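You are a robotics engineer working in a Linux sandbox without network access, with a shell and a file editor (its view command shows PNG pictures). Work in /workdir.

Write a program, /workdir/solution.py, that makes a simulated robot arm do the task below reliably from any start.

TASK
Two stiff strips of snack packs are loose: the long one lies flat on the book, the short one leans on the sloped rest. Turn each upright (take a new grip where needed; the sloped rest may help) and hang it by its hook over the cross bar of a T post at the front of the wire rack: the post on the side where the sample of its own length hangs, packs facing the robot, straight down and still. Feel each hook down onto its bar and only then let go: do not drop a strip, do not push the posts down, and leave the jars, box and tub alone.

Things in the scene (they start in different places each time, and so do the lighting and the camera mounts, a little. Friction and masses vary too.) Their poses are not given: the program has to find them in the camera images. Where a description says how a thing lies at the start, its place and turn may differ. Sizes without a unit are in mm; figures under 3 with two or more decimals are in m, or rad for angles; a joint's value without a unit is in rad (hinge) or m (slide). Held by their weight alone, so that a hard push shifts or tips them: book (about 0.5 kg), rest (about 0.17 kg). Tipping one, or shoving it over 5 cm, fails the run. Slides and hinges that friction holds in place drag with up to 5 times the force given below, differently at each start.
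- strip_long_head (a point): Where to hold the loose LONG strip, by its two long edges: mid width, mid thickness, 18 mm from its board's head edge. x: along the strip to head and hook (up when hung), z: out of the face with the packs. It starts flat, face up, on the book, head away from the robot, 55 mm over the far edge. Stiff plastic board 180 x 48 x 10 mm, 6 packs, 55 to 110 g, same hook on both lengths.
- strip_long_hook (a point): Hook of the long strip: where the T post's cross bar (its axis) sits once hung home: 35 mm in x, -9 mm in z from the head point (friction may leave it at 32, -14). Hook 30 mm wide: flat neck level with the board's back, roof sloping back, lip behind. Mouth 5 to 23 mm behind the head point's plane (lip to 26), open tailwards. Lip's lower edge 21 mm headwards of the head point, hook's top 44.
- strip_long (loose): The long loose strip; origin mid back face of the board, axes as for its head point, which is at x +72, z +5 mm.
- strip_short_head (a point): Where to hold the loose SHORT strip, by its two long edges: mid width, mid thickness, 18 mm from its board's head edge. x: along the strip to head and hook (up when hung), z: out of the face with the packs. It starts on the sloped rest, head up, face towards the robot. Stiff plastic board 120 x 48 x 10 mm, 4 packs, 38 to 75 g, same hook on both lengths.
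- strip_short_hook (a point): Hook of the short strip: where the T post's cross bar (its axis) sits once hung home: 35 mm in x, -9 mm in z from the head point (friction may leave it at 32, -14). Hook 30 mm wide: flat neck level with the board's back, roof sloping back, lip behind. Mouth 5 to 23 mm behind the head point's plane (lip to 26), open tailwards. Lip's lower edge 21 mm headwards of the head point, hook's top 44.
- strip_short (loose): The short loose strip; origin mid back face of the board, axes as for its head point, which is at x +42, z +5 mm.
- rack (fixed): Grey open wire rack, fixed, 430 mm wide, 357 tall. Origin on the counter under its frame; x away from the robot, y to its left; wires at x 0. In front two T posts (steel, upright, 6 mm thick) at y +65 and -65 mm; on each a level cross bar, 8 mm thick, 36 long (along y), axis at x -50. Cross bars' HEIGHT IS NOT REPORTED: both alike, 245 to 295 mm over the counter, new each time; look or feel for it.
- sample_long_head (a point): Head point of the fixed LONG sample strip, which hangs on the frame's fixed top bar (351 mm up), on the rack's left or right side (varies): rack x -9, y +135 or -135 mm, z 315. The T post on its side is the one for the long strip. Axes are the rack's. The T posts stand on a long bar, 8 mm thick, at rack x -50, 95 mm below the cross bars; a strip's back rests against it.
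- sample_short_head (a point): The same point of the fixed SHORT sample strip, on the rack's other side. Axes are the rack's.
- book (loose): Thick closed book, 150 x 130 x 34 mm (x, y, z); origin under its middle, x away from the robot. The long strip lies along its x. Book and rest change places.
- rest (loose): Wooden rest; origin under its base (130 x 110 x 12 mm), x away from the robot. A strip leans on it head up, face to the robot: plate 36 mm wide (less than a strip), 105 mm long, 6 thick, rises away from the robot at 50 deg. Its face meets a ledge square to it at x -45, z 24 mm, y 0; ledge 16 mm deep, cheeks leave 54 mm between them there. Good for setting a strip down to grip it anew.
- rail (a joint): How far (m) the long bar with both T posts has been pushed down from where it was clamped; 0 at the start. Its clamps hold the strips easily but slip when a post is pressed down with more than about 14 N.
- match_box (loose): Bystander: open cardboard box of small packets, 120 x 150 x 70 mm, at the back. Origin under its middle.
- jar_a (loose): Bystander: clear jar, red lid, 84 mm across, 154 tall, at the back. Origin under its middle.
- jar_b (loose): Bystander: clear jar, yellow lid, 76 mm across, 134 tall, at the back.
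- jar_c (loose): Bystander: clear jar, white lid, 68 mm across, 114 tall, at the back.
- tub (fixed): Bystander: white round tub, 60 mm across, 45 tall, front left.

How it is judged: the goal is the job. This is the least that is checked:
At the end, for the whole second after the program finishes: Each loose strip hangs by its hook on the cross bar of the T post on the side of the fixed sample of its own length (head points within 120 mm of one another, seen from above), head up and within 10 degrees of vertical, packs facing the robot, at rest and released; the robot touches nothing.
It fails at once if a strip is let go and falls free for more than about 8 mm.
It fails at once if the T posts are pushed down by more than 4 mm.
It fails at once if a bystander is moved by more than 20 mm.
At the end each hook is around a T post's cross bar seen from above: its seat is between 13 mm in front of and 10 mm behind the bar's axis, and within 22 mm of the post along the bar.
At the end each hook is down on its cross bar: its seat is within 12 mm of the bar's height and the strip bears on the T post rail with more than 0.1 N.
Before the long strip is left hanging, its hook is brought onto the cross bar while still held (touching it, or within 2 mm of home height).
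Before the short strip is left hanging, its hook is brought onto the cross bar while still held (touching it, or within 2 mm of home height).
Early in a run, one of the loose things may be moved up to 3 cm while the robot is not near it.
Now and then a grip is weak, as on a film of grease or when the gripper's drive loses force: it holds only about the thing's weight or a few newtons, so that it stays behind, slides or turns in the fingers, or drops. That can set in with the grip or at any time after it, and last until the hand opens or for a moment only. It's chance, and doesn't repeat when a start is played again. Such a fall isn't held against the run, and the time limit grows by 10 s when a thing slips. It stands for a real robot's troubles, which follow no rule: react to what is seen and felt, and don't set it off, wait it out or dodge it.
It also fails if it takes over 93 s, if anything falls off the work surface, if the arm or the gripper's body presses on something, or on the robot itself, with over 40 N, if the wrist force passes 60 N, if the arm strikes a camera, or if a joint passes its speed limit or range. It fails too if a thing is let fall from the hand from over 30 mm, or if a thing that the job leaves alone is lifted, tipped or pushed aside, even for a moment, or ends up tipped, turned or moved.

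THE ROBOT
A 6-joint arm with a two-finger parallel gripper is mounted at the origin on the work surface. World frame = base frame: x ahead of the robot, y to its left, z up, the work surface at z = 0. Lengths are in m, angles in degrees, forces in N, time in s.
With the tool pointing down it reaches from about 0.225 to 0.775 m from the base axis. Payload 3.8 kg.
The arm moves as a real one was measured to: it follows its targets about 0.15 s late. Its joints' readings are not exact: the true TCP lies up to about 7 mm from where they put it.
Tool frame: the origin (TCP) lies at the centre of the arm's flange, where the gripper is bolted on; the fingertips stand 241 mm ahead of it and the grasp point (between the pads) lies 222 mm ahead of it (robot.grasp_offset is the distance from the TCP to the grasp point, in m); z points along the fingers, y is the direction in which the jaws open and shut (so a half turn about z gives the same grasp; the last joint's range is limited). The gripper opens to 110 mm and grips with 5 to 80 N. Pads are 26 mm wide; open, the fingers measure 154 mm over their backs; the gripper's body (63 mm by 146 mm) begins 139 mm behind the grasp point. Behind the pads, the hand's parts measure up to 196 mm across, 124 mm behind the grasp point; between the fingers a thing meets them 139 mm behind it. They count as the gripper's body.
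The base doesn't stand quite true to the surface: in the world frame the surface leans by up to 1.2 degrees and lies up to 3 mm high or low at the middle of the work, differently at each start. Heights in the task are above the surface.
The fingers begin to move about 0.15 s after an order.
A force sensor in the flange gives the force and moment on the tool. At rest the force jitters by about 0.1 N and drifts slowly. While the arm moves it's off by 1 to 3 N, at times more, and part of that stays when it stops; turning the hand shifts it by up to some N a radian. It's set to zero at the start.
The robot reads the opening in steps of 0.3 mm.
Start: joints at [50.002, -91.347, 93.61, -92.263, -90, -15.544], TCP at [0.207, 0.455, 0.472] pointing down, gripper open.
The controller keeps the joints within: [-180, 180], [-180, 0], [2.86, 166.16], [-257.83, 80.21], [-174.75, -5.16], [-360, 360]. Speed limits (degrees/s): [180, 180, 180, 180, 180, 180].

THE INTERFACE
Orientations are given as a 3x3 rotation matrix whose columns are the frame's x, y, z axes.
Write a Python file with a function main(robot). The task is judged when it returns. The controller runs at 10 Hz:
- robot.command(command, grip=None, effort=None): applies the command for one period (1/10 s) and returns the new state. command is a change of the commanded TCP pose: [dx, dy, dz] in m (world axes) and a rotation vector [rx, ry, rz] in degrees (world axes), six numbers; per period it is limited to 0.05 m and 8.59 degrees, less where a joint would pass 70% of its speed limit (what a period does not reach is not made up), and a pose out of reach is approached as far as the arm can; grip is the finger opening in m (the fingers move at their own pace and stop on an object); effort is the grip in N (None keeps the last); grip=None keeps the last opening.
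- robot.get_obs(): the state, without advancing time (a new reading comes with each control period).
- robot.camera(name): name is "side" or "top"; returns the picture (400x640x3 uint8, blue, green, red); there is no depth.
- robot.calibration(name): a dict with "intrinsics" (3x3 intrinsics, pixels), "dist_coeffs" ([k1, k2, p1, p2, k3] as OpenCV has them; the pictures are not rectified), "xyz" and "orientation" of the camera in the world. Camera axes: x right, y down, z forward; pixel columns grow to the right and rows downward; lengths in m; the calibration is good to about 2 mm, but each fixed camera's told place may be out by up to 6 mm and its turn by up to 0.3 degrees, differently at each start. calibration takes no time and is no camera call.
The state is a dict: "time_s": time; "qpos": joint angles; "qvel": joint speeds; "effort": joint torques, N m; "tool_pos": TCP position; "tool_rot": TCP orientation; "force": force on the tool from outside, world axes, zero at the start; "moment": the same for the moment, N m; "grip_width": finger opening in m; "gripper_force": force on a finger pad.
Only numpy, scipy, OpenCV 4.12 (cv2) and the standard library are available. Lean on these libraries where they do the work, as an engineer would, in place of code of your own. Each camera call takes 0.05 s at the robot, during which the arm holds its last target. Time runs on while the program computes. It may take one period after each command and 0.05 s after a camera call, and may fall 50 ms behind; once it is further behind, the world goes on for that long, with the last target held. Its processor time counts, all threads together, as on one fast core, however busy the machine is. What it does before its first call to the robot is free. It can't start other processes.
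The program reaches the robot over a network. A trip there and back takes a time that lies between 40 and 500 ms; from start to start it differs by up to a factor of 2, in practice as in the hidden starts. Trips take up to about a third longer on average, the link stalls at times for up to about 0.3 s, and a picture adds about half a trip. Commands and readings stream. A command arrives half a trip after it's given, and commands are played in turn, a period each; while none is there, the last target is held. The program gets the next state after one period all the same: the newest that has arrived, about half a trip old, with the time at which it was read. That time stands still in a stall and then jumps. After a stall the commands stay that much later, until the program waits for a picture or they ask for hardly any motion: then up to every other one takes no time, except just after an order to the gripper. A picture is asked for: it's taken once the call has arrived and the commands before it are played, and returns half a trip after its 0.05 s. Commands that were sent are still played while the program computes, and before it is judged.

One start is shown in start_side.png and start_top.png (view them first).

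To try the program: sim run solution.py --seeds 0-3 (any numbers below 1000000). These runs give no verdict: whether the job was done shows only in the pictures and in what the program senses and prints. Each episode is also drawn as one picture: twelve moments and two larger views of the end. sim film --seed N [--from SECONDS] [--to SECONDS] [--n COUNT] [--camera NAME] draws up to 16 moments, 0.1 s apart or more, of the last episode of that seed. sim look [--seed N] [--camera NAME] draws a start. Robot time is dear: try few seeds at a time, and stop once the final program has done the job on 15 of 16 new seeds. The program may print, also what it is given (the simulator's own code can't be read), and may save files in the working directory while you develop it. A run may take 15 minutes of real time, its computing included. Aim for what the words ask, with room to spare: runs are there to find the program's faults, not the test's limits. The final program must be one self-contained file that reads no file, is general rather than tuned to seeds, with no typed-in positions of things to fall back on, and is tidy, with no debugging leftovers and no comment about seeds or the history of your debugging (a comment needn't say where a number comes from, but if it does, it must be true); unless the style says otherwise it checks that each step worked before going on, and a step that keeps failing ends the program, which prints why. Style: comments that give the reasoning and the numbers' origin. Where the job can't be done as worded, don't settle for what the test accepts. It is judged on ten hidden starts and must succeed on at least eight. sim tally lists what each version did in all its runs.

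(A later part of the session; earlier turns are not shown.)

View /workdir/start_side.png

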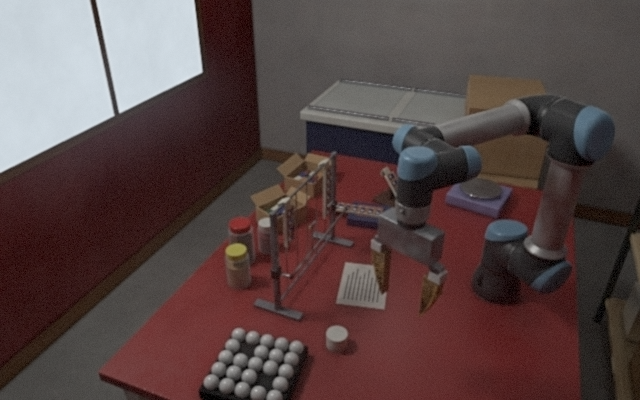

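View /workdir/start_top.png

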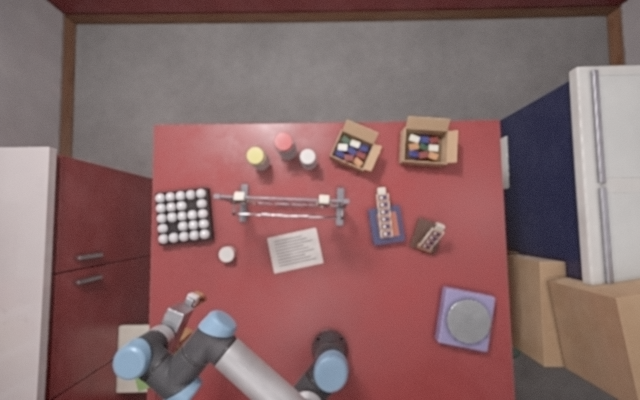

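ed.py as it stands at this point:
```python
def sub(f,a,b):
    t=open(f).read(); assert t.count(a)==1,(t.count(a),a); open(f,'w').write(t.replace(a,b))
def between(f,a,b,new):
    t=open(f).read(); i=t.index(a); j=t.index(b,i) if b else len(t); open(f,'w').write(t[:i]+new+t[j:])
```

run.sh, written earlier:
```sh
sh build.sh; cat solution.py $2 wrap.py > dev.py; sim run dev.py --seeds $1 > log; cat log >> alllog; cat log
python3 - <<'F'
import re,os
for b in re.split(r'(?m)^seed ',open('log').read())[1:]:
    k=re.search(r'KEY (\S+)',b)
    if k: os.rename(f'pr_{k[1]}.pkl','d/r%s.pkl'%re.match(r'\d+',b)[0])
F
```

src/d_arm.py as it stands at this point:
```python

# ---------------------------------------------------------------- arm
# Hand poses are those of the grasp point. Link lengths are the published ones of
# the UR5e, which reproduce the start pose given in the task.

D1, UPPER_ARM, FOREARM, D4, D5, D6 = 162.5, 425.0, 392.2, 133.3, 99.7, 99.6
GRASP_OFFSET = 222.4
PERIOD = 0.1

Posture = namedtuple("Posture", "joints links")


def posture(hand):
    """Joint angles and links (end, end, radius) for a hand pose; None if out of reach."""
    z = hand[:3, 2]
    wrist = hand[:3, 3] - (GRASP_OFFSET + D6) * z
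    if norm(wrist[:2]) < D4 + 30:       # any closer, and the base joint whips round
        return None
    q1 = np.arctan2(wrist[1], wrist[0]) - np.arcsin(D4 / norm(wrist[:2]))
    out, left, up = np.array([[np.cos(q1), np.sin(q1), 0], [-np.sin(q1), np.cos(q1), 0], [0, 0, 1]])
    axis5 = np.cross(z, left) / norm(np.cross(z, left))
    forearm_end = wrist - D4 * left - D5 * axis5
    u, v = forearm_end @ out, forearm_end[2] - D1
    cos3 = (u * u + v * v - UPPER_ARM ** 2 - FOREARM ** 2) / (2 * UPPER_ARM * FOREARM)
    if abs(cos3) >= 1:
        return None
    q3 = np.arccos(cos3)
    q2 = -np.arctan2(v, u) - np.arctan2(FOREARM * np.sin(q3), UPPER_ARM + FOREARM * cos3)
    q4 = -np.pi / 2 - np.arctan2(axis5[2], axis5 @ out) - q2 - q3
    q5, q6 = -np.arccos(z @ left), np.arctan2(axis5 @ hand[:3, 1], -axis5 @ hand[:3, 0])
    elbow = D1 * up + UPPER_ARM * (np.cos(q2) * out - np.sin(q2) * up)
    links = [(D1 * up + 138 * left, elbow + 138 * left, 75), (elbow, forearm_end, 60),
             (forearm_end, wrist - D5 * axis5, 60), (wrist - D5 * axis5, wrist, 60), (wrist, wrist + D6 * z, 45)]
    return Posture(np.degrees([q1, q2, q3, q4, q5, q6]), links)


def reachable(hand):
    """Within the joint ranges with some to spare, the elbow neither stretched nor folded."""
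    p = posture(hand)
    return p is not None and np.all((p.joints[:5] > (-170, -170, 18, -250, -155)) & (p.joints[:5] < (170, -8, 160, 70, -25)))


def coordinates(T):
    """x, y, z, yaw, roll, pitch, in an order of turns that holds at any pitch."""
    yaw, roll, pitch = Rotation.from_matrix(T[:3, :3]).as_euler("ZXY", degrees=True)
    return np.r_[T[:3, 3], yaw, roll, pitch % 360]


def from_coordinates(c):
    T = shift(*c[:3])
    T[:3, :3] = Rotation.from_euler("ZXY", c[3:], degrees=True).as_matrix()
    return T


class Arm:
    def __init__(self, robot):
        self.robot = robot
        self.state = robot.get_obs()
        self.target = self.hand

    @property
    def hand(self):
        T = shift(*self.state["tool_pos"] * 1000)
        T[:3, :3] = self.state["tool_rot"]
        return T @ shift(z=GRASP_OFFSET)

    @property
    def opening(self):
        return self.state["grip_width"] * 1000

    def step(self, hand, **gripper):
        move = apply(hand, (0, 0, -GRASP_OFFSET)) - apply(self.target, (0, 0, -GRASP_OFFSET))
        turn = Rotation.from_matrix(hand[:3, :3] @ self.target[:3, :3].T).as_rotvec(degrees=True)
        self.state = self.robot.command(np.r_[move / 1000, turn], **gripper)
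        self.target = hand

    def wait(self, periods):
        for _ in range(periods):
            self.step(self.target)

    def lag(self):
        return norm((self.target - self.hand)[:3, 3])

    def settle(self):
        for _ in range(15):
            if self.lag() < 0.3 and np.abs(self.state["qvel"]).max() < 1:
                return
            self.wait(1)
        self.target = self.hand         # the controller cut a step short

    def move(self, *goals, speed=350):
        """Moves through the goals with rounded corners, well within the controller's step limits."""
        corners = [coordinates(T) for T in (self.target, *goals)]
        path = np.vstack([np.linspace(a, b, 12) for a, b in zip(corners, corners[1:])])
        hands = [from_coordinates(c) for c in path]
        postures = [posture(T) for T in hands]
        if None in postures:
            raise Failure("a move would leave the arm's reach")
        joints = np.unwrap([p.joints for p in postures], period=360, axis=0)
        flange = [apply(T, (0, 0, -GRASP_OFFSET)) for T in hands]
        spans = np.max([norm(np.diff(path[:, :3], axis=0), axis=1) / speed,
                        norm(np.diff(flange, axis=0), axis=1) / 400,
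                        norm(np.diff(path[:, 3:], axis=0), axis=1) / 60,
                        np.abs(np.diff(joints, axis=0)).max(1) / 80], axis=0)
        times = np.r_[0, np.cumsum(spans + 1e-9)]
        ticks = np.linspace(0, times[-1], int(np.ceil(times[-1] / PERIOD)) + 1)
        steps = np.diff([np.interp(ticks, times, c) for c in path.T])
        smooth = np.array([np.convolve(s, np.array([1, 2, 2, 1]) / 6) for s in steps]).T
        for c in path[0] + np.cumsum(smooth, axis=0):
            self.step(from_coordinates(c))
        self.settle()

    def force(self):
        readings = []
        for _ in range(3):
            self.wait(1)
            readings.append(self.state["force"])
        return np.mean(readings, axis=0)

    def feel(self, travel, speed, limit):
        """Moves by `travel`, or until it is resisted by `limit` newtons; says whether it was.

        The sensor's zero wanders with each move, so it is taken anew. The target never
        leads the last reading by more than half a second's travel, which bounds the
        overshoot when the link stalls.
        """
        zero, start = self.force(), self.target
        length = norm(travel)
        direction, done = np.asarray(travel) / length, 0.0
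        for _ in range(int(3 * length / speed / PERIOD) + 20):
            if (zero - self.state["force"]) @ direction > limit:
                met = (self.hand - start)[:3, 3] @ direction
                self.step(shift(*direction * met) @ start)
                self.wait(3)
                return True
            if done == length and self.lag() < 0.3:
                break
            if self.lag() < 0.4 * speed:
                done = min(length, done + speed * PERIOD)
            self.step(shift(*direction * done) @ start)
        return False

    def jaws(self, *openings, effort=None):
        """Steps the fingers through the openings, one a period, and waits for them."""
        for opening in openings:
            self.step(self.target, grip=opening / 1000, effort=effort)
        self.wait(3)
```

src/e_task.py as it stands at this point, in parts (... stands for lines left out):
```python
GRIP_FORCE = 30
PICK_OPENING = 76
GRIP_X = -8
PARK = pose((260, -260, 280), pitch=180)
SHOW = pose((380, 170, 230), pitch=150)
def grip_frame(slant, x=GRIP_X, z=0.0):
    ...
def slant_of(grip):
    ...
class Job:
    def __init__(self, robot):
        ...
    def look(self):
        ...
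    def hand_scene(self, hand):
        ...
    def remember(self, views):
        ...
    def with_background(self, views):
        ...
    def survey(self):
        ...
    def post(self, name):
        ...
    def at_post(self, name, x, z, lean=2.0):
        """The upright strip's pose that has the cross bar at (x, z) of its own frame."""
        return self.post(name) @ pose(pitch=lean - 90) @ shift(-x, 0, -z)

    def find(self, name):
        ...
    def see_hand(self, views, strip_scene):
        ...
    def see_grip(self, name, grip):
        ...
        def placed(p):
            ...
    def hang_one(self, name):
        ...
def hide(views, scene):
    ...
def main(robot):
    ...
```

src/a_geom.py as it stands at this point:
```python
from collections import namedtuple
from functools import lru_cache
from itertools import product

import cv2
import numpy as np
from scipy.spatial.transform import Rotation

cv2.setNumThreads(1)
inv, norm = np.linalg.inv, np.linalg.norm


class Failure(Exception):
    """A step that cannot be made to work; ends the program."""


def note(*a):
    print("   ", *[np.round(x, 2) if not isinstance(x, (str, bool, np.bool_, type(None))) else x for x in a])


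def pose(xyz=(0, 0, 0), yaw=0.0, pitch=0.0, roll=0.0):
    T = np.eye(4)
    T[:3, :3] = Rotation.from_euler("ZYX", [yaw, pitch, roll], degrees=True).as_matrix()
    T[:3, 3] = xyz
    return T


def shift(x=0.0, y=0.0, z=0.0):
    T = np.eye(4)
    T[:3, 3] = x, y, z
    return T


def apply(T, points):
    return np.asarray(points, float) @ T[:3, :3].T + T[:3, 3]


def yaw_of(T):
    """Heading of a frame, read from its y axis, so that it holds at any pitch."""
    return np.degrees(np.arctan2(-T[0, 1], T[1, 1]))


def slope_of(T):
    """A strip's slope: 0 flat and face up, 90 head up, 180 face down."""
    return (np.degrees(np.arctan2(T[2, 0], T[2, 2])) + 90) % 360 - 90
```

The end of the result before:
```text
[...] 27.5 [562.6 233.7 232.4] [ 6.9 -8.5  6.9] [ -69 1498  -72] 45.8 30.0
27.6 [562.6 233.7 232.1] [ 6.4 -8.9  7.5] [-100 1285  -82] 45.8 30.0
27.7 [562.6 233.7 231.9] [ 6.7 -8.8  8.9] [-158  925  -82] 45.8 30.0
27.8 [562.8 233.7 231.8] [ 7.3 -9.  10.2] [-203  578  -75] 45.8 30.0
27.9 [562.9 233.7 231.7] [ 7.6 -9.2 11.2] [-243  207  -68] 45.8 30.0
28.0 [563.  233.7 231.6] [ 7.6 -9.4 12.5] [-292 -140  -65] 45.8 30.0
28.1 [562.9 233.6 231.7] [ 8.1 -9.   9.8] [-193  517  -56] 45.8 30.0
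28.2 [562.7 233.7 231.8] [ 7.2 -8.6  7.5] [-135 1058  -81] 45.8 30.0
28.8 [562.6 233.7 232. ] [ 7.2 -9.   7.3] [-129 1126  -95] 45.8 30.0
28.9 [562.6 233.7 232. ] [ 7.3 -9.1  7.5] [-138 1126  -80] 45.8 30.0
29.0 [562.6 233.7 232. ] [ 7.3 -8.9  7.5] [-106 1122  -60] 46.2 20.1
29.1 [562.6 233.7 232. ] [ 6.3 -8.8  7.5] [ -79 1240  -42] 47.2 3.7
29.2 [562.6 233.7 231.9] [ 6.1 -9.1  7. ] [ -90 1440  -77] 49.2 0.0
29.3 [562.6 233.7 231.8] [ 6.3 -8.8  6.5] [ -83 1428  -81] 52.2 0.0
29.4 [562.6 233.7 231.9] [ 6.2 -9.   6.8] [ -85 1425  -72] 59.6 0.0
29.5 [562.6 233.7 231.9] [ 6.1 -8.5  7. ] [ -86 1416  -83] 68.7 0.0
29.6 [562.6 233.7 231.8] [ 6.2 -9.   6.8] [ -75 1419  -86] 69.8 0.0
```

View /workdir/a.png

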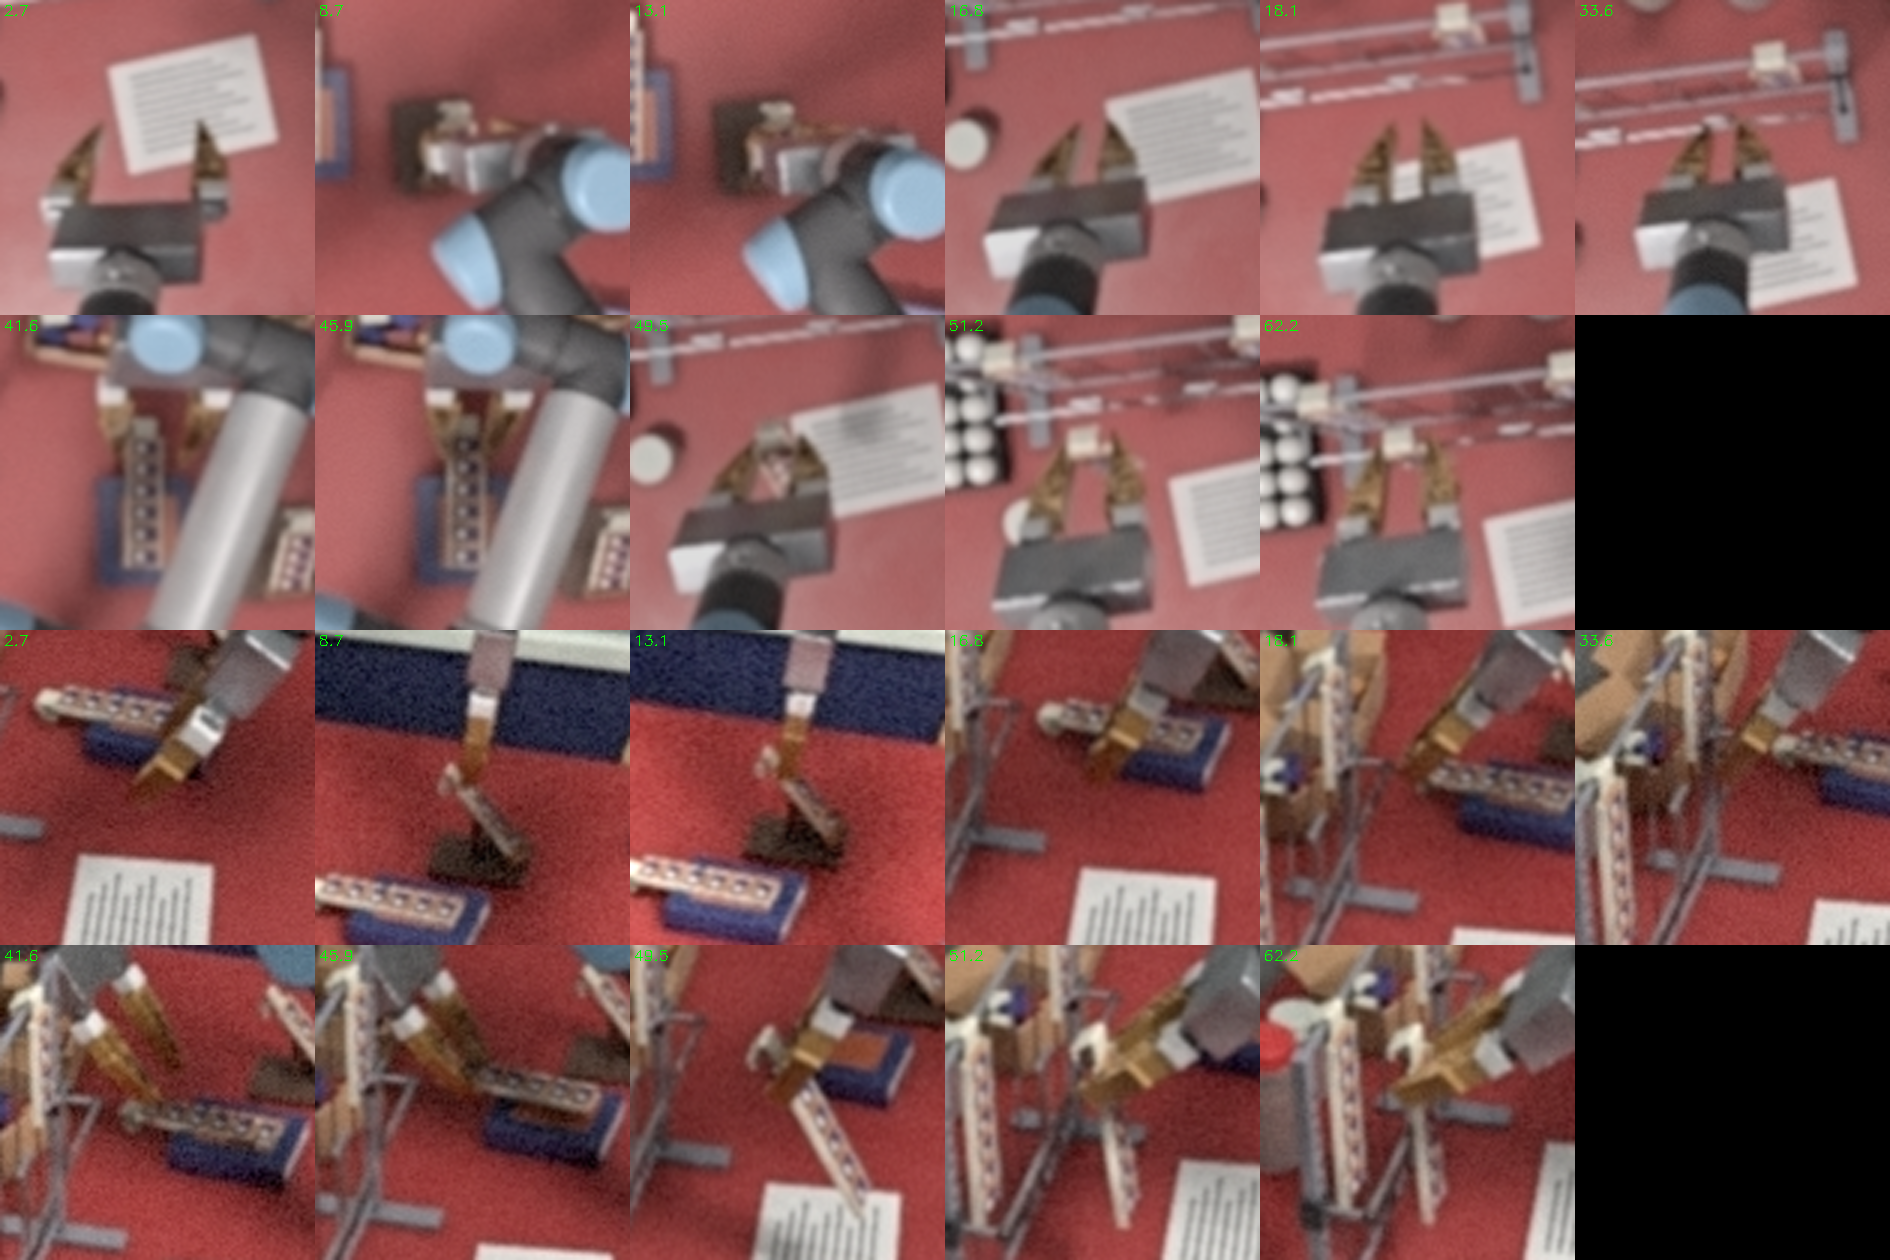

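```bash
cd /workdir; ls src; cat > src/0_doc.py <<'E'
"""Hangs two strips of snack packs on the T posts of a wire rack.

1. Both cameras are corrected against the hand; then drawings of the rack and of a
   strip are fitted to their pictures.
2. A strip is gripped with the hand leaning towards its head. That shares the turn
   to upright between picking and hanging, so one grip normally serves for both.
3. In front of the post the strip's place in the hand is measured. The hook is
   passed over the cross bar and lowered until the bar is felt; it is let go only
   when a picture agrees.
4. A strip that slips is set back or looked for, and gripped anew.

Lengths are in mm and angles in degrees, except in calls to the robot. Poses are
4x4 matrices; a strip's pose is that of its head point.
"""
E
python3 - <<'E'
from ed import *
sub('src/a_geom.py','def note(','''class Retry(Exception):
    """A step that went wrong and left the hand empty, so that the strip can be tried again."""


def note(''')
f='src/b_models.py'
open(f,'a').write('''
def corners_of(name, strip):
    return apply(strip, strip_mesh(name).corners.reshape(-1, 3))


def lying(name, centre, yaw, slope):
    """A strip whose middle is above `centre` and whose lowest point is level with it."""
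    T = pose(centre, yaw, -slope) @ shift(LENGTH[name] / 2 - 30)
    return shift(z=centre[2] - corners_of(name, T)[:, 2].min()) @ T


def propped_slope(name):
    """Face up on the counter a strip rests on its tail and its lip, 21 mm behind its back."""
    return np.degrees(np.arctan2(21, LENGTH[name] + 3))

''')
open('src/c_vision.py','a').write('''
def search_fallen(views, name):
    """Pose and match of a strip that lies anyhow, where the top picture has changed."""
    top, shape = views[0], strip_mesh(name)
    gain = np.median(top.image[..., 0] / (top.behind[..., 0] + 1e-3))
    changed = (norm(blur(top.image - gain * top.behind, 1), axis=2) > 9) & (top.hidden == 0)
    changed = cv2.morphologyEx(changed.astype(np.uint8), cv2.MORPH_CLOSE, np.ones((3, 3)))
    changed = cv2.morphologyEx(changed & (paleness(top) > 0.6), cv2.MORPH_OPEN, np.ones((3, 3)))
    _, _, stats, centres = cv2.connectedComponentsWithStats(changed)
    areas = stats[1:, cv2.CC_STAT_AREA]
    guesses = []
    for i in np.argsort(-areas)[:2]:
        if areas[i] < max(40, areas.max() / 3):
            break
        for yaw, slope in product(range(0, 360, 15), (propped_slope(name), 35, 65, 115, 145, 180)):
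            middle = LENGTH[name] / 2 * np.sin(np.radians(slope)) + 10
            x, y, _ = top.camera.at_height(centres[i + 1], middle)
            guesses.append(lying(name, (x, y, 0), yaw, slope))
    if not guesses:
        return np.eye(4), 0.0
    guesses.sort(key=lambda T: -evidence([top], [(shape, T)]))
    fits = []
    for T in guesses[:6]:
        T, _ = fit_pose([top], shape, T, (10, 10, 1, 10), rounds=3)
        # It may lie on something: the side view says how far up the top camera's ray.
        ray = (top.camera.xyz - T[:3, 3]) / norm(top.camera.xyz - T[:3, 3])
        T = max((shift(*ray * d) @ T for d in (0, 15, 30)), key=lambda G: evidence(views[1:], [(shape, G)]))
        fits.append(fit_pose(views, shape, T, (10, 10, 10, 10, 10, 5), rounds=4)[0])
    best = max(fits, key=lambda T: evidence(views, [(shape, T)]))
    return fit_pose(views, shape, best, (10, 10, 10, 10, 10, 5))

''')
f='src/d_arm.py'
sub(f,"class Arm:",'''def path_through(hands, count):
    """Coordinates of `count` poses on each straight leg between hand poses."""
    corners = [coordinates(T) for T in hands]
    return np.vstack([np.linspace(a, b, count) for a, b in zip(corners, corners[1:])])


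class Arm:''')
between(f,"        corners = [coordinates(T) for T in (self","        hands = [from","        path = path_through((self.target, *goals), 12)\n")
between(f,"    def force(self)","    def jaws",'''    def feel(self, travel, speed, creep=0.0):
        """Moves by `travel`, the last `creep` mm slowly, and stops at a touch; says whether it did.

        The sensor's zero wanders with each move, so it is taken anew. The target leads
        the last reading by no more than half a second's travel, which bounds the
        overshoot when the link stalls.
        """
        self.wait(1)
        zero, start = self.state, self.target
        length = norm(travel)
        direction, done, last_touch = np.asarray(travel) / length, 0.0, -np.inf

        def load():
            return max((zero["force"] - self.state["force"]) @ direction / TOUCH_FORCE,
                       norm(zero["moment"] - self.state["moment"]) / TOUCH_MOMENT)

        for _ in range(int(3 * (length / speed + creep / CREEP_SPEED) / PERIOD) + 20):
            slow = done >= length - creep
            pace, end = (CREEP_SPEED, length) if slow else (speed, length - creep)
            if load() > (1 if self.lag() < 3 else 2):       # the sensor is noisier at speed
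                done = (self.hand - start)[:3, 3] @ direction
                self.step(shift(*direction * done) @ start)
                self.wait(4)
                # A real touch is still there at rest, or comes again at the same place.
                if load() > 0.8 or done - last_touch < 1.5:
                    return True
                last_touch = done
                continue
            if done == length and self.lag() < 0.3:
                break
            if self.lag() < 0.4 * pace:
                done = min(end, done + pace * PERIOD)
            self.step(shift(*direction * done) @ start)
        return False

''')
sub(f,"PERIOD = 0.1\n",'''PERIOD = 0.1
# A held hook on its bar gives about 5 N/mm and the arm stops about 0.3 s late, so
# creeping keeps a touch near 6 N, against the 14 N at which the posts slip.
CREEP_SPEED = 4.0
# The moment jitters by only 0.01 N m, and 0.1 N m is about 0.6 N at the slanted fingers.
# The noisier force covers pushes along the fingers, which give no moment.
TOUCH_MOMENT, TOUCH_FORCE = 0.1, 2.5
''')
sub(f,'''    def jaws(self, *openings, effort=None):
        """Steps the fingers through the openings, one a period, and waits for them."""''','''    def jaws(self, *openings, effort=None, wait=3):
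        """Steps the fingers through the openings, one a period, so that they move gently."""''')
sub(f,"effort=effort)\n        self.wait(3)","effort=effort)\n        self.wait(wait)")
E
cat > src/e_plan.py <<'E'

# ---------------------------------------------------------------- planning
# A grip is the hand's pose in the strip's frame. Its slant is how far the hand leans
# from the face's normal towards the head: the hand's dip once the strip is upright.

PICK_OPENING = 76       # 14 mm free on each side of the board
GRIP_X = -8             # tailwards of the head point, so the bar passes above the fingers
STEEPEST_SLANT = 72     # beyond this the hand comes near the rack's top bar
HOVER = 60
ENTRY_X = 8             # the bar passes 9 mm under the lip
ENTRY_Z = -11.5         # and stops 2.5 mm short of the neck
STANDOFF_Z = -60        # where the strip is measured before it goes in
LEAN = 1.5              # keeps the tail off the long bar while the hook is felt down
LANE_X = -240           # strips are carried this far from the rack, beyond a strip's length from the posts

# Poses of the arm itself: out of both cameras' way, and in plain view of both.
PARK = pose((260, -260, 280), pitch=180)
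SHOW = pose((380, 170, 230), pitch=150)

Obstacle = namedtuple("Obstacle", "frame low high margin")


def grip_frame(slant, x=GRIP_X):
    return pose((x, 0, 0), pitch=180 + slant)


def slant_of(grip):
    return (np.degrees(np.arctan2(-grip[0, 2], -grip[2, 2])) + 90) % 360 - 90


@lru_cache
def hand_points():
    """Points along the edges of the open hand."""
    corners = hand_mesh(PICK_OPENING).corners
    return np.unique(np.linspace(corners, np.roll(corners, 1, axis=1), 5).reshape(-1, 3).round(), axis=0)


class Layout:
    """Where things stand, and the poses and routes that follow from it."""

    def __init__(self, rack, height, long_side):
        self.rack, self.height, self.long_side = rack, height, long_side
        rail = height - RAIL_DROP
        self.obstacles = {
            "frame": Obstacle(rack, (-12, -218, 0), (12, 218, 360), 8),
            "rail": Obstacle(rack, (-54, -212, rail - 5), (0, 212, rail + 5), 8),
            "posts": Obstacle(rack, (-67, -90, rail - 45), (-35, 90, height + 10), 8),
            "left foot": Obstacle(rack, (-80, 192, 0), (80, 222, 8), 3),
            "right foot": Obstacle(rack, (-80, -222, 0), (80, -192, 8), 3)}

    def scene(self):
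        return rack_scene(self.rack, self.height, self.long_side)

    def add_support(self, name, strip):
        """The book or the rest, placed by the strip that starts on it."""
        frame = pose(strip[:3, 3], yaw_of(strip))
        if name == "long":
            self.obstacles["book"] = Obstacle(frame, (-187, -65, -39), (-37, 65, -5), 2)
        else:
            self.obstacles["rest"] = Obstacle(frame, (-82, -55, -105), (48, 55, -93), 2)
            self.obstacles["plate"] = Obstacle(frame, (-75, -27, -93), (10, 27, 0), 2)

    def counter(self, point):
        """The height of the counter, on which the rack stands, under a point."""
        return point[2] - apply(inv(self.rack), point)[2]

    def post(self, name):
        side = self.long_side if name == "long" else -self.long_side
        return self.rack @ shift(POST_X, side * POST_Y, self.height)

    def at_post(self, name, x, z):
        """The upright strip's pose that has the cross bar at (x, z) of its own frame."""
        return self.post(name) @ pose(pitch=LEAN - 90) @ shift(-x, 0, -z)

    def bar_in(self, name, strip):
        """The middle of the cross bar in the strip's frame."""
        return apply(inv(strip), self.post(name)[:3, 3])

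    def station(self, slant=0):
        """A place before the rack to look at a held strip; a dangling one clears the rest."""
        return self.rack @ pose((LANE_X, 0, 285), pitch=max(158, slant + 10))

    def gate(self, hand):
        """Where the hand leaves the lane on its way to a pose."""
        x = apply(self.rack, (LANE_X, 0, 0))[0]
        return pose((x, hand[1, 3], 270), yaw_of(hand), 180)

    def pull_out(self, name, strip):
        """The level shift that draws a strip out from under the rack."""
        points = corners_of(name, inv(self.rack) @ strip)
        depth = points[np.abs(points[:, 1]) < UPRIGHT_Y + 20, 0].max(initial=-85) + 85
        return shift(*-depth * self.rack[:3, 0])

    def clear(self, *hands):
        """Whether the arm can go through these poses without meeting anything known."""
        for hand in map(from_coordinates, path_through(hands, 6)):
            if not reachable(hand):
                return False
            balls = [np.c_[apply(hand, hand_points()), np.zeros(len(hand_points()))]]
            balls += [np.linspace(np.r_[a, r], np.r_[b, r], 10) for a, b, r in posture(hand).links]
            balls = np.vstack(balls)
            for frame, low, high, margin in self.obstacles.values():
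                local = apply(inv(frame), balls[:, :3])
                if (norm(local - np.clip(local, low, high), axis=1) - balls[:, 3]).min() < margin:
                    return False
        return True

    def tip_height(self, hand):
        return min(p[2] - self.counter(p) for p in apply(hand, [(13, 0, 18.6), (-13, 0, 18.6)]))

    def first_grip(self, strip, grips):
        """The first grip that the hand can get to, made shallower where the counter is in the way."""
        for grip in grips:
            down = -(strip @ grip)[2, 2]
            if down < 0.76:         # past 40 degrees the hand gets low enough to meet the box
                continue
            grip = grip @ shift(z=min(0, self.tip_height(strip @ grip) - 1) / down)
            hand = strip @ grip
            if self.clear(hand, shift(z=HOVER) @ hand, self.gate(hand)):
                return grip
        return None

    def head_grip(self, name, strip):
        """A grip to hang the strip by: the slant nearest 45 degrees that works at both ends."""
        slants = [s for s in sorted(range(21, 200, 3), key=lambda s: abs(s - 45))
                  if s > 45 or reachable(self.at_post(name, ENTRY_X, STANDOFF_Z - 10) @ grip_frame(s - 2))]
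        return self.first_grip(strip, map(grip_frame, slants))

    def relocation(self, name, strip):
        """Any grip, and a pose on the free counter before the rack that allows a head grip."""
        slope = slope_of(strip)
        middle = HEAD_EDGE - LENGTH[name] / 2
        spots = sorted(range(HEAD_EDGE - LENGTH[name] + 12, 0, 12), key=lambda x: abs(x - middle))
        flat = propped_slope(name) if slope < 90 else 180
        slants = sorted(flat + np.arange(-36, 37, 12), key=lambda s: abs(s - slope))
        grip = self.first_grip(strip, (grip_frame(s, x) for s in slants for x in spots))
        for turn, x in product((0, 30, -30, 60, -60, 90, -90), (LANE_X, LANE_X - 60)):
            place = lying(name, apply(self.rack, (x, -70, 0)), yaw_of(strip) + turn, flat)
            if (grip is not None and self.clear(place @ grip, shift(z=130) @ place @ grip)
                    and self.head_grip(name, shift(10) @ place) is not None):
                return grip, place
        raise Failure(f"the hand cannot get at the {name} strip")

E
rm src/e_task.py; cat > src/f_task.py <<'E'

# ---------------------------------------------------------------- the job

GRIP_FORCE = 30
LIGHT_FORCE = 5         # carries a strip, yet lets it turn or slide when it is pushed
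SHUT = 34               # narrower than the board, wider than the hook
TEST_LIFT = 25
GOOD_MATCH = 0.35       # a strip that is there scores 0.5 to 0.8, one that is not about 0
# Slope and head height at the start, from the sizes of the book and the rest.
START = {"long": (0, 39), "short": (50, 105)}


def hide(views, scene, grow=1):
    for view in views:
        view.hidden = view.hidden | view.camera.mask(scene, grow)


def distance(name, a, b):
    """How far apart two poses put the middle of a strip's head or tail, whichever is more."""
    ends = [(0, 0, 0), (HEAD_EDGE - LENGTH[name], 0, 0)]
    return norm(apply(a, ends) - apply(b, ends), axis=1).max()


class Job:
    def __init__(self, robot):
        self.robot, self.arm = robot, Arm(robot)
        self.cameras = {n: Camera(robot.calibration(n)) for n in ("top", "side")}
        self.backgrounds = []
        self.layout = None
        self.offset = np.eye(4)     # from the hand as the joints give it to the hand as last seen
        self.grip = None
        self.touched = {}           # where each strip lay when it was last gripped or set down

    # Looking

    def look(self, background=True):
        views = [View(camera, self.robot.camera(name)) for name, camera in self.cameras.items()]
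        for view, (a, b, radius) in product(views, posture(self.arm.hand).links):
            camera = view.camera
            depth = min((end - camera.xyz) @ camera.R[:, 2] for end in (a, b))
            ends = np.rint(camera.project(np.array([a, b]))).astype(int)
            cv2.line(view.hidden, *ends, 1, int(2 * radius * camera.K[0, 0] / depth))
        if background:
            for view, behind in zip(views, self.backgrounds):
                view.behind = behind
        return views

    def hand_scene(self):
        return [(hand_mesh(round(self.arm.opening)), self.offset @ self.arm.hand)]

    def hide_rack(self, views, T):
        """Beyond its right end the rack stands between a thing and the side camera."""
        if apply(inv(self.layout.rack), T[:3, 3])[1] < -UPRIGHT_Y:
            hide(views[1:], self.layout.scene())

    def look_from_park(self, *via):
        if norm(self.arm.target - PARK) > 1:
            self.arm.move(*via, PARK)
        views = self.look(background=False)
        hide(views, self.hand_scene(), 6)
        return views

    def remember(self, views, without=()):
        """Keeps what is in view, less a scene that is about to move, as the background."""
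        for view, background in zip(views, self.backgrounds):
            np.copyto(background, view.image, where=view.hidden[..., None] == 0)
            if without:
                window = view.camera.window(without, 12)
                background[window] = fill_in(background[window], view.camera.mask(without, 2)[window])

    def survey(self):
        arm = self.arm
        self.backgrounds = [view.image for view in self.look()]
        arm.move(SHOW)
        shown, hand = self.look(), arm.hand
        views = self.look_from_park(pose((350, -80, 280), pitch=170))
        self.remember(views)
        aim_cameras(shown, hand, arm.opening)
        self.layout = Layout(*find_rack(views))
        strip, match = search_strip(views, "long", *START["long"])
        if match > GOOD_MATCH:
            self.layout.add_support("long", strip)

    def find(self, name):
        """Looks for a loose strip with the arm out of the way."""
        views, shape = self.look_from_park(self.layout.gate(self.arm.target)), strip_mesh(name)
        hide(views[1:], self.layout.scene())
        if name in self.touched:
            for view, behind in zip(views, self.backgrounds):
                view.behind = behind
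            strip, match = fit_pose(views, shape, self.touched[name], (8, 8, 5, 8, 3, 1))
            note("still", match)
            if match < 0.65:
                strip, match = max((strip, match), search_fallen(views, name), key=lambda f: f[1])
        else:
            strip, match = search_strip(views, name, *START[name])
            self.layout.add_support(name, strip)
        note("found", name, strip[:3, 3], yaw_of(strip), slope_of(strip), strip[2, 1], match, "t", self.arm.state["time_s"])
        if match < GOOD_MATCH:
            raise Retry("it is nowhere to be seen")
        self.remember(views, [(shape, strip)])
        return strip

    def see_hand(self, name, strip):
        """Takes pictures and measures the hand in them; returns them with the hand masked."""
        views = self.look()
        self.hide_rack(views, strip)
        others = [copy(view) for view in views]
        hide(others, [(strip_mesh(name), strip)])
        hand, match = fit_pose(others, *self.hand_scene()[0], (3, 3, 3), rounds=4)
        if match > GOOD_MATCH:
            self.offset = hand @ inv(self.arm.hand)
        note("  hand", self.offset[:3, 3], match)
        hide(views, self.hand_scene())
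        return views

    def held(self):
        return self.offset @ self.arm.hand @ inv(self.grip)

    def hand_for(self, strip):
        return inv(self.offset) @ strip @ self.grip

    def holding(self):
        """The 48 mm board reads 45 to 48, by how hard the pads are squeezed."""
        return 41 < self.arm.opening < 52

    def see_grip(self, name):
        """Measures the strip's place in the hand; returns how far it has moved there."""
        expected, shape = self.held(), strip_mesh(name)
        if self.holding():
            views = self.see_hand(name, expected)
        if not self.holding():
            raise Retry("it slipped out of the fingers")
        expected = self.held()

        # In a weak grip a strip swings towards upright about the pads and slides tailwards.
        swing, pads = slope_of(expected) - 90, shift(self.grip[0, 3])
        turns = np.r_[0, np.arange(min(swing, 0) - 6, max(swing, 0) + 9, 6)]
        guesses = [expected @ pads @ pose(pitch=turn) @ inv(pads) @ shift(-slid)
                   for turn, slid in product(turns, (0, 13, 26))]
        scores = np.array([evidence(views[1:], [(shape, T)]) for T in guesses])
        guess = guesses[scores.argmax()] if scores.max() > 1.15 * scores[0] else expected

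        def placed(p):
            return guess @ pose(p[:3], *p[3:])

        p, match = fit(views, lambda p: [(shape, placed(p))], (5, 0.5, 5, 1, 5, 0.5))
        if match > GOOD_MATCH:
            self.grip = inv(placed(p)) @ self.offset @ self.arm.hand
        note("  grip", self.grip[:3, 3], slant_of(self.grip), "m", match, "d", distance(name, self.held(), expected), "t", self.arm.state["time_s"], "w", self.arm.opening, self.arm.state["gripper_force"])
        return distance(name, self.held(), expected) if match > GOOD_MATCH else np.inf

    def hangs(self, name):
        """Whether the released strip is seen upright, with its hook around the cross bar."""
        views = self.look()
        hide(views, self.hand_scene(), 3)
        home = self.layout.at_post(name, SEAT[0], SEAT[2])
        strip, match = fit_pose(views, strip_mesh(name), home, (4, 4, 4, 2, 3, 2))
        error = self.layout.bar_in(name, strip) - SEAT
        note("HANGS", name, error, slope_of(strip), match, "t", self.arm.state["time_s"])
        return match > GOOD_MATCH and np.all(np.abs(error) < (8, 15, 9)) and abs(slope_of(strip) - 90) < 8

    # Handling

    def pick(self, name, strip):
        """Takes the planned grip and lifts the strip a little, to see that it comes along."""
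        arm, layout = self.arm, self.layout
        arm.jaws(PICK_OPENING, effort=GRIP_FORCE, wait=0)
        arm.move(layout.gate(strip @ self.grip), shift(z=HOVER) @ self.hand_for(strip))
        now, match = fit_pose(self.see_hand(name, strip), strip_mesh(name), strip, (6, 6, 0.5, 3))
        note("hover", distance(name, now, strip), match, slant_of(self.grip), self.grip[:3, 3], posture(arm.hand).joints)
        if match < GOOD_MATCH or distance(name, now, strip) > 7:
            raise Retry("it has moved since it was seen")

        # Where the fingertips have to go right down, they find the counter by touch.
        low = layout.tip_height(strip @ self.grip) < 6
        goal = self.hand_for(strip)[:3, 3]
        speed = 25 if name in self.touched else 50
        if arm.feel(goal - (0, 0, 5 * low) - arm.target[:3, 3], speed, creep=11 * low):
            note("touch", arm.target[2, 3] - goal[2])
            if arm.target[2, 3] > goal[2] + 8:
                raise Retry("the fingers met something on the way down")
            arm.step(shift(z=1.2) @ arm.target)
        self.touched[name] = strip
        arm.jaws(60, 53, 49, 45, SHUT, wait=4)
        if not self.holding() or arm.state["gripper_force"] < GRIP_FORCE / 2:
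            raise Retry("the grip is not firm")
        self.grip = inv(strip) @ self.offset @ arm.hand
        arm.move(shift(z=TEST_LIFT) @ arm.target, speed=80)
        if self.see_grip(name) > 0.6 * TEST_LIFT or arm.state["gripper_force"] < GRIP_FORCE / 2:
            self.set_down(TEST_LIFT)
            raise Retry("it slipped when lifted")

    def set_down(self, depth):
        """Lowers the strip in a light grip, which gives way if it lands early."""
        self.arm.jaws(SHUT, effort=LIGHT_FORCE, wait=2)
        self.arm.move(shift(z=-depth) @ self.arm.target, speed=30)

    def let_go(self):
        """Opens gently and draws the fingers back and up."""
        self.arm.jaws(*(w for w in (47, 49, 53, 62) if w > self.arm.opening), PICK_OPENING, wait=2)
        back = shift(z=20) @ self.arm.target @ shift(z=-35)
        self.arm.move(back if reachable(back) else shift(-15, 0, 45) @ self.arm.target, speed=150)

    def relocate(self, name, strip):
        """Moves a strip whose head cannot be gripped to the free counter."""
        arm = self.arm
        self.grip, place = self.layout.relocation(name, strip)
        self.pick(name, strip)
        out, end = self.layout.pull_out(name, self.held()) @ arm.target, self.hand_for(place)
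        over = [shift(z=150 - T[2, 3]) @ T for T in (out, end)]
        arm.move(out, *over, shift(z=15) @ end, speed=250)
        if arm.feel((0, 0, -25), 10):
            self.set_down(np.clip(self.layout.tip_height(self.offset @ arm.hand) - 4, 0, 10))
        self.touched[name] = place
        self.let_go()

    def carry(self, name):
        arm, layout = self.arm, self.layout
        out = layout.pull_out(name, self.held()) @ arm.target
        arm.move(out, shift(z=HOVER - TEST_LIFT) @ out, layout.gate(out), layout.station(slant_of(self.grip)))
        self.see_grip(name)

    def straighten(self, name):
        """Turns a strip that is held too steeply by rolling its back around the rack's long bar.

        The bar is pushed up and away, never down, and a light grip turns at 1 to 2 N.
        """
        arm = self.arm
        bar = self.layout.post(name) @ shift(z=-RAIL_DROP)
        contact = shift(LENGTH[name] * 0.87 - HEAD_EDGE, 0, 9)
        # The strip turns about the part of the pads that lies on its edges.
        pad = apply(self.grip, list(product(range(-13, 14, 2), [0], range(-18, 19, 2))))
        pivot = shift(*np.average(pad, axis=0, weights=np.exp(-(pad[:, 2] / 5) ** 2)))
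        slant = slant_of(self.grip)
        hands = []
        for slope, turn in np.linspace((max(slant, 110), 0), (96, 48 - slant), 7):
            grip = pivot @ pose(pitch=turn) @ inv(pivot) @ self.grip
            hands.append(inv(self.offset) @ bar @ pose(pitch=-slope) @ contact @ grip)
        below = hands[0] @ inv(self.grip) @ shift(z=15) @ self.grip
        arm.move(shift(*-60 * self.layout.rack[:3, 0]) @ below, below, speed=200)
        arm.jaws(SHUT, effort=LIGHT_FORCE, wait=2)
        arm.move(*hands, speed=70)
        arm.jaws(SHUT, effort=GRIP_FORCE, wait=2)
        self.grip = grip
        arm.move(shift(*-50 * self.layout.rack[:3, 0]) @ arm.target, speed=150)
        self.see_grip(name)

    def line_up(self, name):
        """Brings the strip upright in front of its post, until it is seen to stay put in the hand."""
        for _ in range(3):
            if slant_of(self.grip) > STEEPEST_SLANT:
                self.straighten(name)
                continue
            self.arm.move(self.hand_for(self.layout.at_post(name, ENTRY_X, STANDOFF_Z)), speed=250)
            if self.see_grip(name) < 15:
                return
        raise Failure(f"the {name} strip cannot be lined up with its post")

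    def hook_on(self, name):
        """Passes the hook over the cross bar and feels it down; says whether it is seated."""
        arm, layout = self.arm, self.layout
        up, _, out = layout.at_post(name, 0, 0)[:3, :3].T
        near = -38                  # the lip's back is still 8 mm from the bar
        start = self.hand_for(layout.at_post(name, ENTRY_X, near))
        arm.move(start)
        if arm.feel((near - ENTRY_Z) * out, 20, creep=3):
            note("blocked", layout.bar_in(name, self.held()))
            arm.move(shift(*2 * out) @ arm.target)
        above = arm.target
        if layout.bar_in(name, self.held())[2] > -18:       # the bar is within the hook's mouth
            felt = arm.feel((ENTRY_X - SEAT[0] - 9) * up, 20, creep=16)
            note("felt", felt, layout.bar_in(name, self.held()), arm.state["time_s"])
            slid = self.see_grip(name)
            x, y, z = layout.bar_in(name, self.held())
            note("seen", x, y, z)
            # A weak grip may give way before anything is felt: then the bar has held the strip back.
            if (felt or 5 < slid < np.inf) and x > 28 and abs(y) < 10 and z > -19:
                return True
            arm.move(shift(*max(0, x - ENTRY_X) * up) @ arm.target, speed=50)
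        arm.move(shift(*(start - above)[:3, 3]) @ arm.target, speed=50)
        return False

    def attempt(self, name):
        strip = self.find(name)
        if abs(strip[2, 1]) > 0.6:
            raise Failure(f"the {name} strip lies on its edge, where its two edges cannot be gripped")
        self.grip = self.layout.head_grip(name, strip)
        if self.grip is None:
            self.relocate(name, strip)
            raise Retry("it had to be moved to where its head can be gripped")
        self.pick(name, strip)
        self.carry(name)
        for _ in range(3):
            self.line_up(name)
            if self.hook_on(name):
                return
        raise Failure(f"the {name} strip's hook does not find the cross bar")

    def hang(self, name):
        for _ in range(5):
            try:
                self.attempt(name)
            except Retry as reason:
                print(f"{name} strip: {reason}")
            at_post = norm((self.arm.target - self.layout.post(name))[:3, 3]) < 100
            self.let_go()
            if at_post:
                self.arm.move(self.layout.gate(self.arm.target))
                if self.hangs(name):
                    print(f"{name} strip: hung")
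                    return
        raise Failure(f"the {name} strip is not hanging after five tries")


def main(robot):
    job = Job(robot)
    try:
        job.survey()
        # The short strip goes first, so that the long one is carried over an empty rest.
        for name in ("short", "long"):
            job.hang(name)
    except Failure as reason:
        print(f"Stopped: {reason}")
E
sed -i 's/^from functools/from copy import copy\nfrom functools/' src/a_geom.py
sh run.sh 2-5
```

```text
a_geom.py
b_models.py
c_vision.py
d_arm.py
e_task.py
seed 2: ran (55.53 s, 3.23 s of it while the program computed)
  peaks (forces smoothed over 0.04 s; joint_speed as a share of its limit): {'wrist_N': 2.74, 'joint_speed': 0.45}
  printed:
        aim [ 3.13  1.69 -0.2 ] 0.7
        aim [10.92  2.22  0.37] 0.75
        rack [569.06 195.25  -1.46] -5.58 [253.09  -1.  ] [ 2.01 -0.5  -1.15  0.22 -0.32  0.87 -1.91] [-3.87 -1.25 -1.1 ] 0.64 0.22 0.14
        found short [ 466.66 -196.27   95.7 ] -6.18 50.67 -0.03 0.72 t 4.54
          hand [ 4.23 -1.54 -1.39] 0.69
        hover 2.38 0.71 45.0 [-8.  0.  0.] [ -39.62  -92.88  111.74 -114.46  -88.2   -33.43]
          hand [ 4.43 -1.42 -2.07] 0.71
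          grip [-9.7  -0.02 -4.03] 45.26 m 0.7 d 4.38 t 12.06 w 45.83 30.0
          hand [ 3.27  0.94 -1.58] 0.67
          grip [-9.68 -0.14 -2.93] 44.48 m 0.76 d 1.24 t 14.84 w 45.83 30.0
          hand [3.73 0.64 0.55] 0.78
          grip [-6.39 -0.09 -1.05] 43.95 m 0.73 d 3.81 t 16.64 w 45.83 30.0
        felt True [ 3.341e+01  3.000e-02 -1.146e+01] 23.68
          hand [3.91 0.4  0.64] 0.74
          grip [-6.43 -0.17 -0.13] 43.85 m 0.71 d 0.93 t 23.68 w 45.83 30.0
        seen 33.29 0.25 -10.27
        HANGS short [-1.57  0.17  1.15] 89.04 0.65 t 27.26
    short strip: hung
        found long [ 542.15 -430.89   27.5 ] -14.72 0.26 -0.01 0.76 t 29.81
          hand [ 5.5  -4.16 -2.39] 0.75
        hover 0.4 0.77 36.0 [-8.  0.  0.] [ -42.67  -29.11   24.39  -52.95 -106.12  -23.15]
          hand [ 5.49 -5.67 -2.74] 0.77
          grip [-7.51  0.    3.17] 36.08 m 0.79 d 3.63 t 36.86 w 45.83 30.0
          hand [ 3.8  -0.85 -1.86] 0.64
          grip [-9.83 -0.72  2.  ] 36.05 m 0.74 d 3.17 t 41.18 w 45.83 30.0
          hand [3.52 0.04 0.29] 0.79
          grip [-10.45  -0.56   3.48] 35.86 m 0.71 d 1.92 t 43.15 w 45.83 30.0
        felt True [ 3.216e+01  1.000e-02 -1.146e+01] 50.0
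          hand [3.59 0.24 0.33] 0.79
          grip [-8.08 -0.25  5.1 ] 36.2 m 0.61 d 3.89 t 50.0 w 45.83 30.0
        seen 34.42 -0.38 -10.03
        HANGS long [-1.94 -0.33  0.58] 89.85 0.58 t 53.89
    long strip: hung
    KEY 0.485858
seed 3: ran (33.31 s, 2.56 s of it while the program computed)
  peaks (forces smoothed over 0.04 s; joint_speed as a share of its limit): {'wrist_N': 7.28, 'joint_speed': 0.43}
  printed:
        aim [-0.86 -1.98 -0.18] 0.65
        aim [ 1.12 -4.8   8.33] 0.74
        rack [656.96 166.63  -7.23] 1.15 [267.84  -1.  ] [ 5.91 -1.92 -7.17  0.06 -1.02  0.35  2.84] [ 0.49  0.57 -4.33] 0.61 0.38 0.08
        found short [ 457.17 -424.87   98.41] -4.18 51.19 -0.06 0.7 t 4.69
          hand [-0.66 -2.03  0.15] 0.81
        hover 1.32 0.72 45.0 [-8.  0.  0.] [ -57.15  -77.44   94.76 -113.8   -87.14  -53.  ]
          hand [-0.62 -1.99  0.81] 0.81
          grip [-6.08  0.26 -1.8 ] 44.01 m 0.65 d 3.89 t 12.77 w 45.83 29.99
          hand [-0.28  1.47  0.47] 0.7
          grip [-3.92  0.42  0.16] 44.93 m 0.66 d 4.28 t 16.09 w 45.83 29.99
          hand [ 1.24  0.67 -0.39] 0.75
          grip [-2.82  0.31  0.51] 44.49 m 0.62 d 1.25 t 17.86 w 45.83 29.99
        blocked [ 8.190e+00  1.000e-02 -1.304e+01]
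        felt True [ 29.87   0.04 -14.96] 24.82
          hand [ 1.36  0.46 -1.03] 0.72
          grip [-4.55  0.45  0.42] 45.29 m 0.51 d 2.19 t 24.82 w 45.83 29.99
        seen 28.55 0.25 -15.4
        HANGS short [-0.23  1.61  1.9 ] 89.64 0.53 t 28.54
    short strip: hung
        found long [632.46 454.5   36.17] 8.3 -0.46 0.0 0.66 t 31.11
    Stopped: the hand cannot get at the long strip
    KEY 0.476426
seed 4: ran (71.76 s, 4.02 s of it while the program computed)
  peaks (forces smoothed over 0.04 s; joint_speed as a share of its limit): {'wrist_N': 2.91, 'joint_speed': 0.42}
  printed:
        aim [-4.87  0.74  0.85] 0.68
        aim [ 1.35  0.74 -0.72] 0.66
        rack [592.62 214.49  -4.48] -5.81 [281.89   1.  ] [-2.14 -0.26 -4.44  0.34  0.57 -0.13 -3.11] [ 0.12 -2.19 -5.52] 0.66 0.08 0.35
        found short [ 462.12 -313.73  106.24] -1.04 49.45 0.02 0.72 t 4.64
          hand [ 0.06  0.05 -0.11] 0.73
        hover 0.58 0.73 45.0 [-8.  0.  0.] [ -50.79  -84.2   100.16 -108.11  -85.99  -49.64]
    short strip: the grip is not firm
        still 0.62
        found short [ 462.93 -317.97  102.32] -4.52 49.36 -0.05 0.63 t 14.05
          hand [ 0.99 -0.66  0.85] 0.74
        hover 0.81 0.69 45.0 [-8.  0.  0.] [ -49.12  -85.03  102.56 -112.83  -89.18  -44.69]
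          hand [ 2.32 -2.07 -1.14] 0.7
          grip [-9.91  0.16 -4.21] 47.58 m 0.62 d 4.96 t 21.85 w 44.82 29.89
          hand [0.12 0.17 0.11] 0.7
          grip [-11.05   0.08  -3.22] 45.46 m 0.55 d 2.71 t 25.1 w 44.82 29.89
          hand [0.04 0.27 0.03] 0.72
          grip [-10.1    0.04  -2.26] 44.51 m 0.73 d 1.85 t 26.79 w 44.82 29.89
        felt True [ 29.12   0.03 -11.45] 32.37
          hand [ 0.08 -0.18  0.04] 0.72
          grip [-10.68   0.04  -0.45] 44.69 m 0.61 d 2.17 t 32.37 w 44.82 29.89
        seen 28.5 0.53 -9.68
        HANGS short [-2.33  2.21  2.74] 87.75 0.48 t 35.98
    short strip: hung
        found long [ 578.07 -134.59   35.31] 2.14 -0.28 -0.01 0.72 t 38.34
          hand [ 2.1  -1.64 -3.95] 0.61
        hover 0.72 0.74 39.0 [-8.  0.  0.] [ -18.94  -44.28   52.25  -60.76 -103.6   -16.26]
    long strip: the grip is not firm
        still 0.71
        found long [ 577.97 -135.54   33.31] 1.62 -1.58 -0.02 0.71 t 48.19
          hand [ 1.75 -1.72 -5.81] 0.62
        hover 0.23 0.77 36.0 [-8.  0.  0.] [ -19.18  -46.3    54.98  -63.16 -103.17  -16.27]
          hand [ 1.5  -2.97 -6.94] 0.5
          grip [-8.11 -0.33  0.14] 35.65 m 0.81 d 3.1 t 55.62 w 44.82 30.0
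          hand [ 0.15  0.21 -1.2 ] 0.72
          grip [-9.63 -0.41  4.2 ] 34.58 m 0.54 d 4.48 t 59.02 w 44.82 30.0
          hand [ 0.8   0.04 -1.07] 0.7
          grip [-7.88 -0.17  2.57] 36.13 m 0.74 d 3.62 t 60.98 w 44.82 30.0
        felt True [ 2.900e+01  2.000e-02 -1.149e+01] 66.5
          hand [ 0.68 -0.3  -0.85] 0.7
          grip [-6.95 -0.38  4.04] 36.28 m 0.62 d 2.14 t 66.5 w 44.82 30.0
        seen 29.67 0.22 -10.2
        HANGS long [-3.54  0.66  1.21] 88.48 0.51 t 70.22
    long strip: hung
    KEY 0.496513
seed 5: ran (82.84 s, 3.76 s of it while the program computed)
  peaks (forces smoothed over 0.04 s; joint_speed as a share of its limit): {'wrist_N': 2.23, 'joint_speed': 0.43}
  printed:
        aim [-1.91  1.    0.44] 0.69
        aim [ 0.68 -3.07  4.88] 0.74
        rack [616.88 221.24  -4.17] -3.0 [263.89  -1.  ] [ 1.63  0.58 -4.05  0.43 -0.    1.16 -1.11] [-1.24 -1.94 -2.34] 0.66 0.4 0.07
        found short [ 502.25 -138.96   92.33] -3.46 50.04 -0.07 0.79 t 4.56
          hand [ 1.53  1.3  -3.39] 0.69
        hover 1.21 0.75 45.0 [-8.  0.  0.] [ -29.72  -90.41  110.1  -115.97  -91.36  -26.51]
          hand [ 2.2   2.64 -4.4 ] 0.74
          grip [-9.84  0.03 -1.54] 44.16 m 0.65 d 3.42 t 12.18 w 45.83 29.99
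          hand [ 1.69  2.87 -3.84] 0.67
          grip [-11.43   0.3   -4.92] 44.82 m 0.7 d 3.83 t 14.93 w 45.83 29.99
          hand [ 3.32  0.43 -2.91] 0.78
          grip [-6.66  0.1  -3.13] 44.06 m 0.69 d 5.09 t 16.73 w 45.83 29.99
        felt True [ 33.06   0.05 -11.46] 24.09
          hand [ 3.67  0.66 -2.66] 0.77
          grip [-7.28  0.04 -3.74] 43.68 m 0.64 d 1.54 t 24.09 w 45.83 29.99
        seen 32.24 -0.05 -11.48
        HANGS short [-1.11 -0.25  1.06] 89.59 0.77 t 27.7
    short strip: hung
        found long [ 536.46 -416.56   36.3 ] -2.89 0.1 0.0 0.66 t 30.25
          hand [ 3.85 -1.43 -6.56] 0.79
        hover 0.98 0.5 39.0 [-8.  0.  0.] [ -39.57  -32.92   31.42  -55.55 -111.95  -30.15]
          hand [ 3.55 -2.69 -7.59] 0.81
          grip [-8.73  0.27 14.44] 39.66 m 0.7 d 16.37 t 37.12 w 45.16 29.99
    long strip: it slipped when lifted
        still 0.66
        found long [ 536.25 -414.39   34.74] -1.8 -0.24 -0.01 0.66 t 43.66
          hand [ 4.46 -3.61 -8.42] 0.8
        hover 2.51 0.44 39.0 [-8.  0.  0.] [ -38.82  -34.18   33.52  -56.53 -112.83  -29.98]
          hand [ 3.62 -3.47 -8.62] 0.79
          grip [-9.63  0.18 14.15] 40.13 m 0.65 d 17.6 t 51.21 w 45.16 29.88
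    long strip: it slipped when lifted
        still 0.68
        found long [ 535.83 -411.24   30.69] 0.38 0.95 -0.02 0.68 t 57.48
          hand [ 4.01 -3.21 -8.29] 0.82
        hover 1.24 0.47 39.0 [-8.  0.  0.] [ -38.28  -37.38   39.84  -61.67 -113.56  -31.61]
          hand [ 4.79 -3.31 -8.06] 0.81
          grip [-9.87  0.02 10.65] 39.15 m 0.64 d 11.35 t 65.04 w 45.5 29.99
          hand [ 3.45 -0.91 -6.01] 0.67
          grip [-13.06  -0.51  10.82] 39.04 m 0.73 d 3.23 t 69.06 w 45.5 29.99
          hand [ 2.7   0.26 -3.33] 0.79
          grip [-12.03  -0.72  13.22] 38.04 m 0.78 d 2.91 t 70.92 w 45.5 29.99
        felt True [ 3.201e+01  2.000e-02 -1.145e+01] 77.43
          hand [ 2.74  0.3  -3.12] 0.8
          grip [-11.67  -0.65  13.78] 37.86 m 0.77 d 0.71 t 77.43 w 45.5 29.99
        seen 32.24 0.05 -10.73
        HANGS long [-1.62  0.93  0.5 ] 89.7 0.77 t 81.18
    long strip: hung
    KEY 0.489729
seed 2 drawn, picture: /workdir/pics/film_24_2.png
seed 3 drawn, picture: /workdir/pics/film_24_3.png
seed 4 drawn, picture: /workdir/pics/film_24_4.png
seed 5 drawn, picture: /workdir/pics/film_24_5.png
4 run
```

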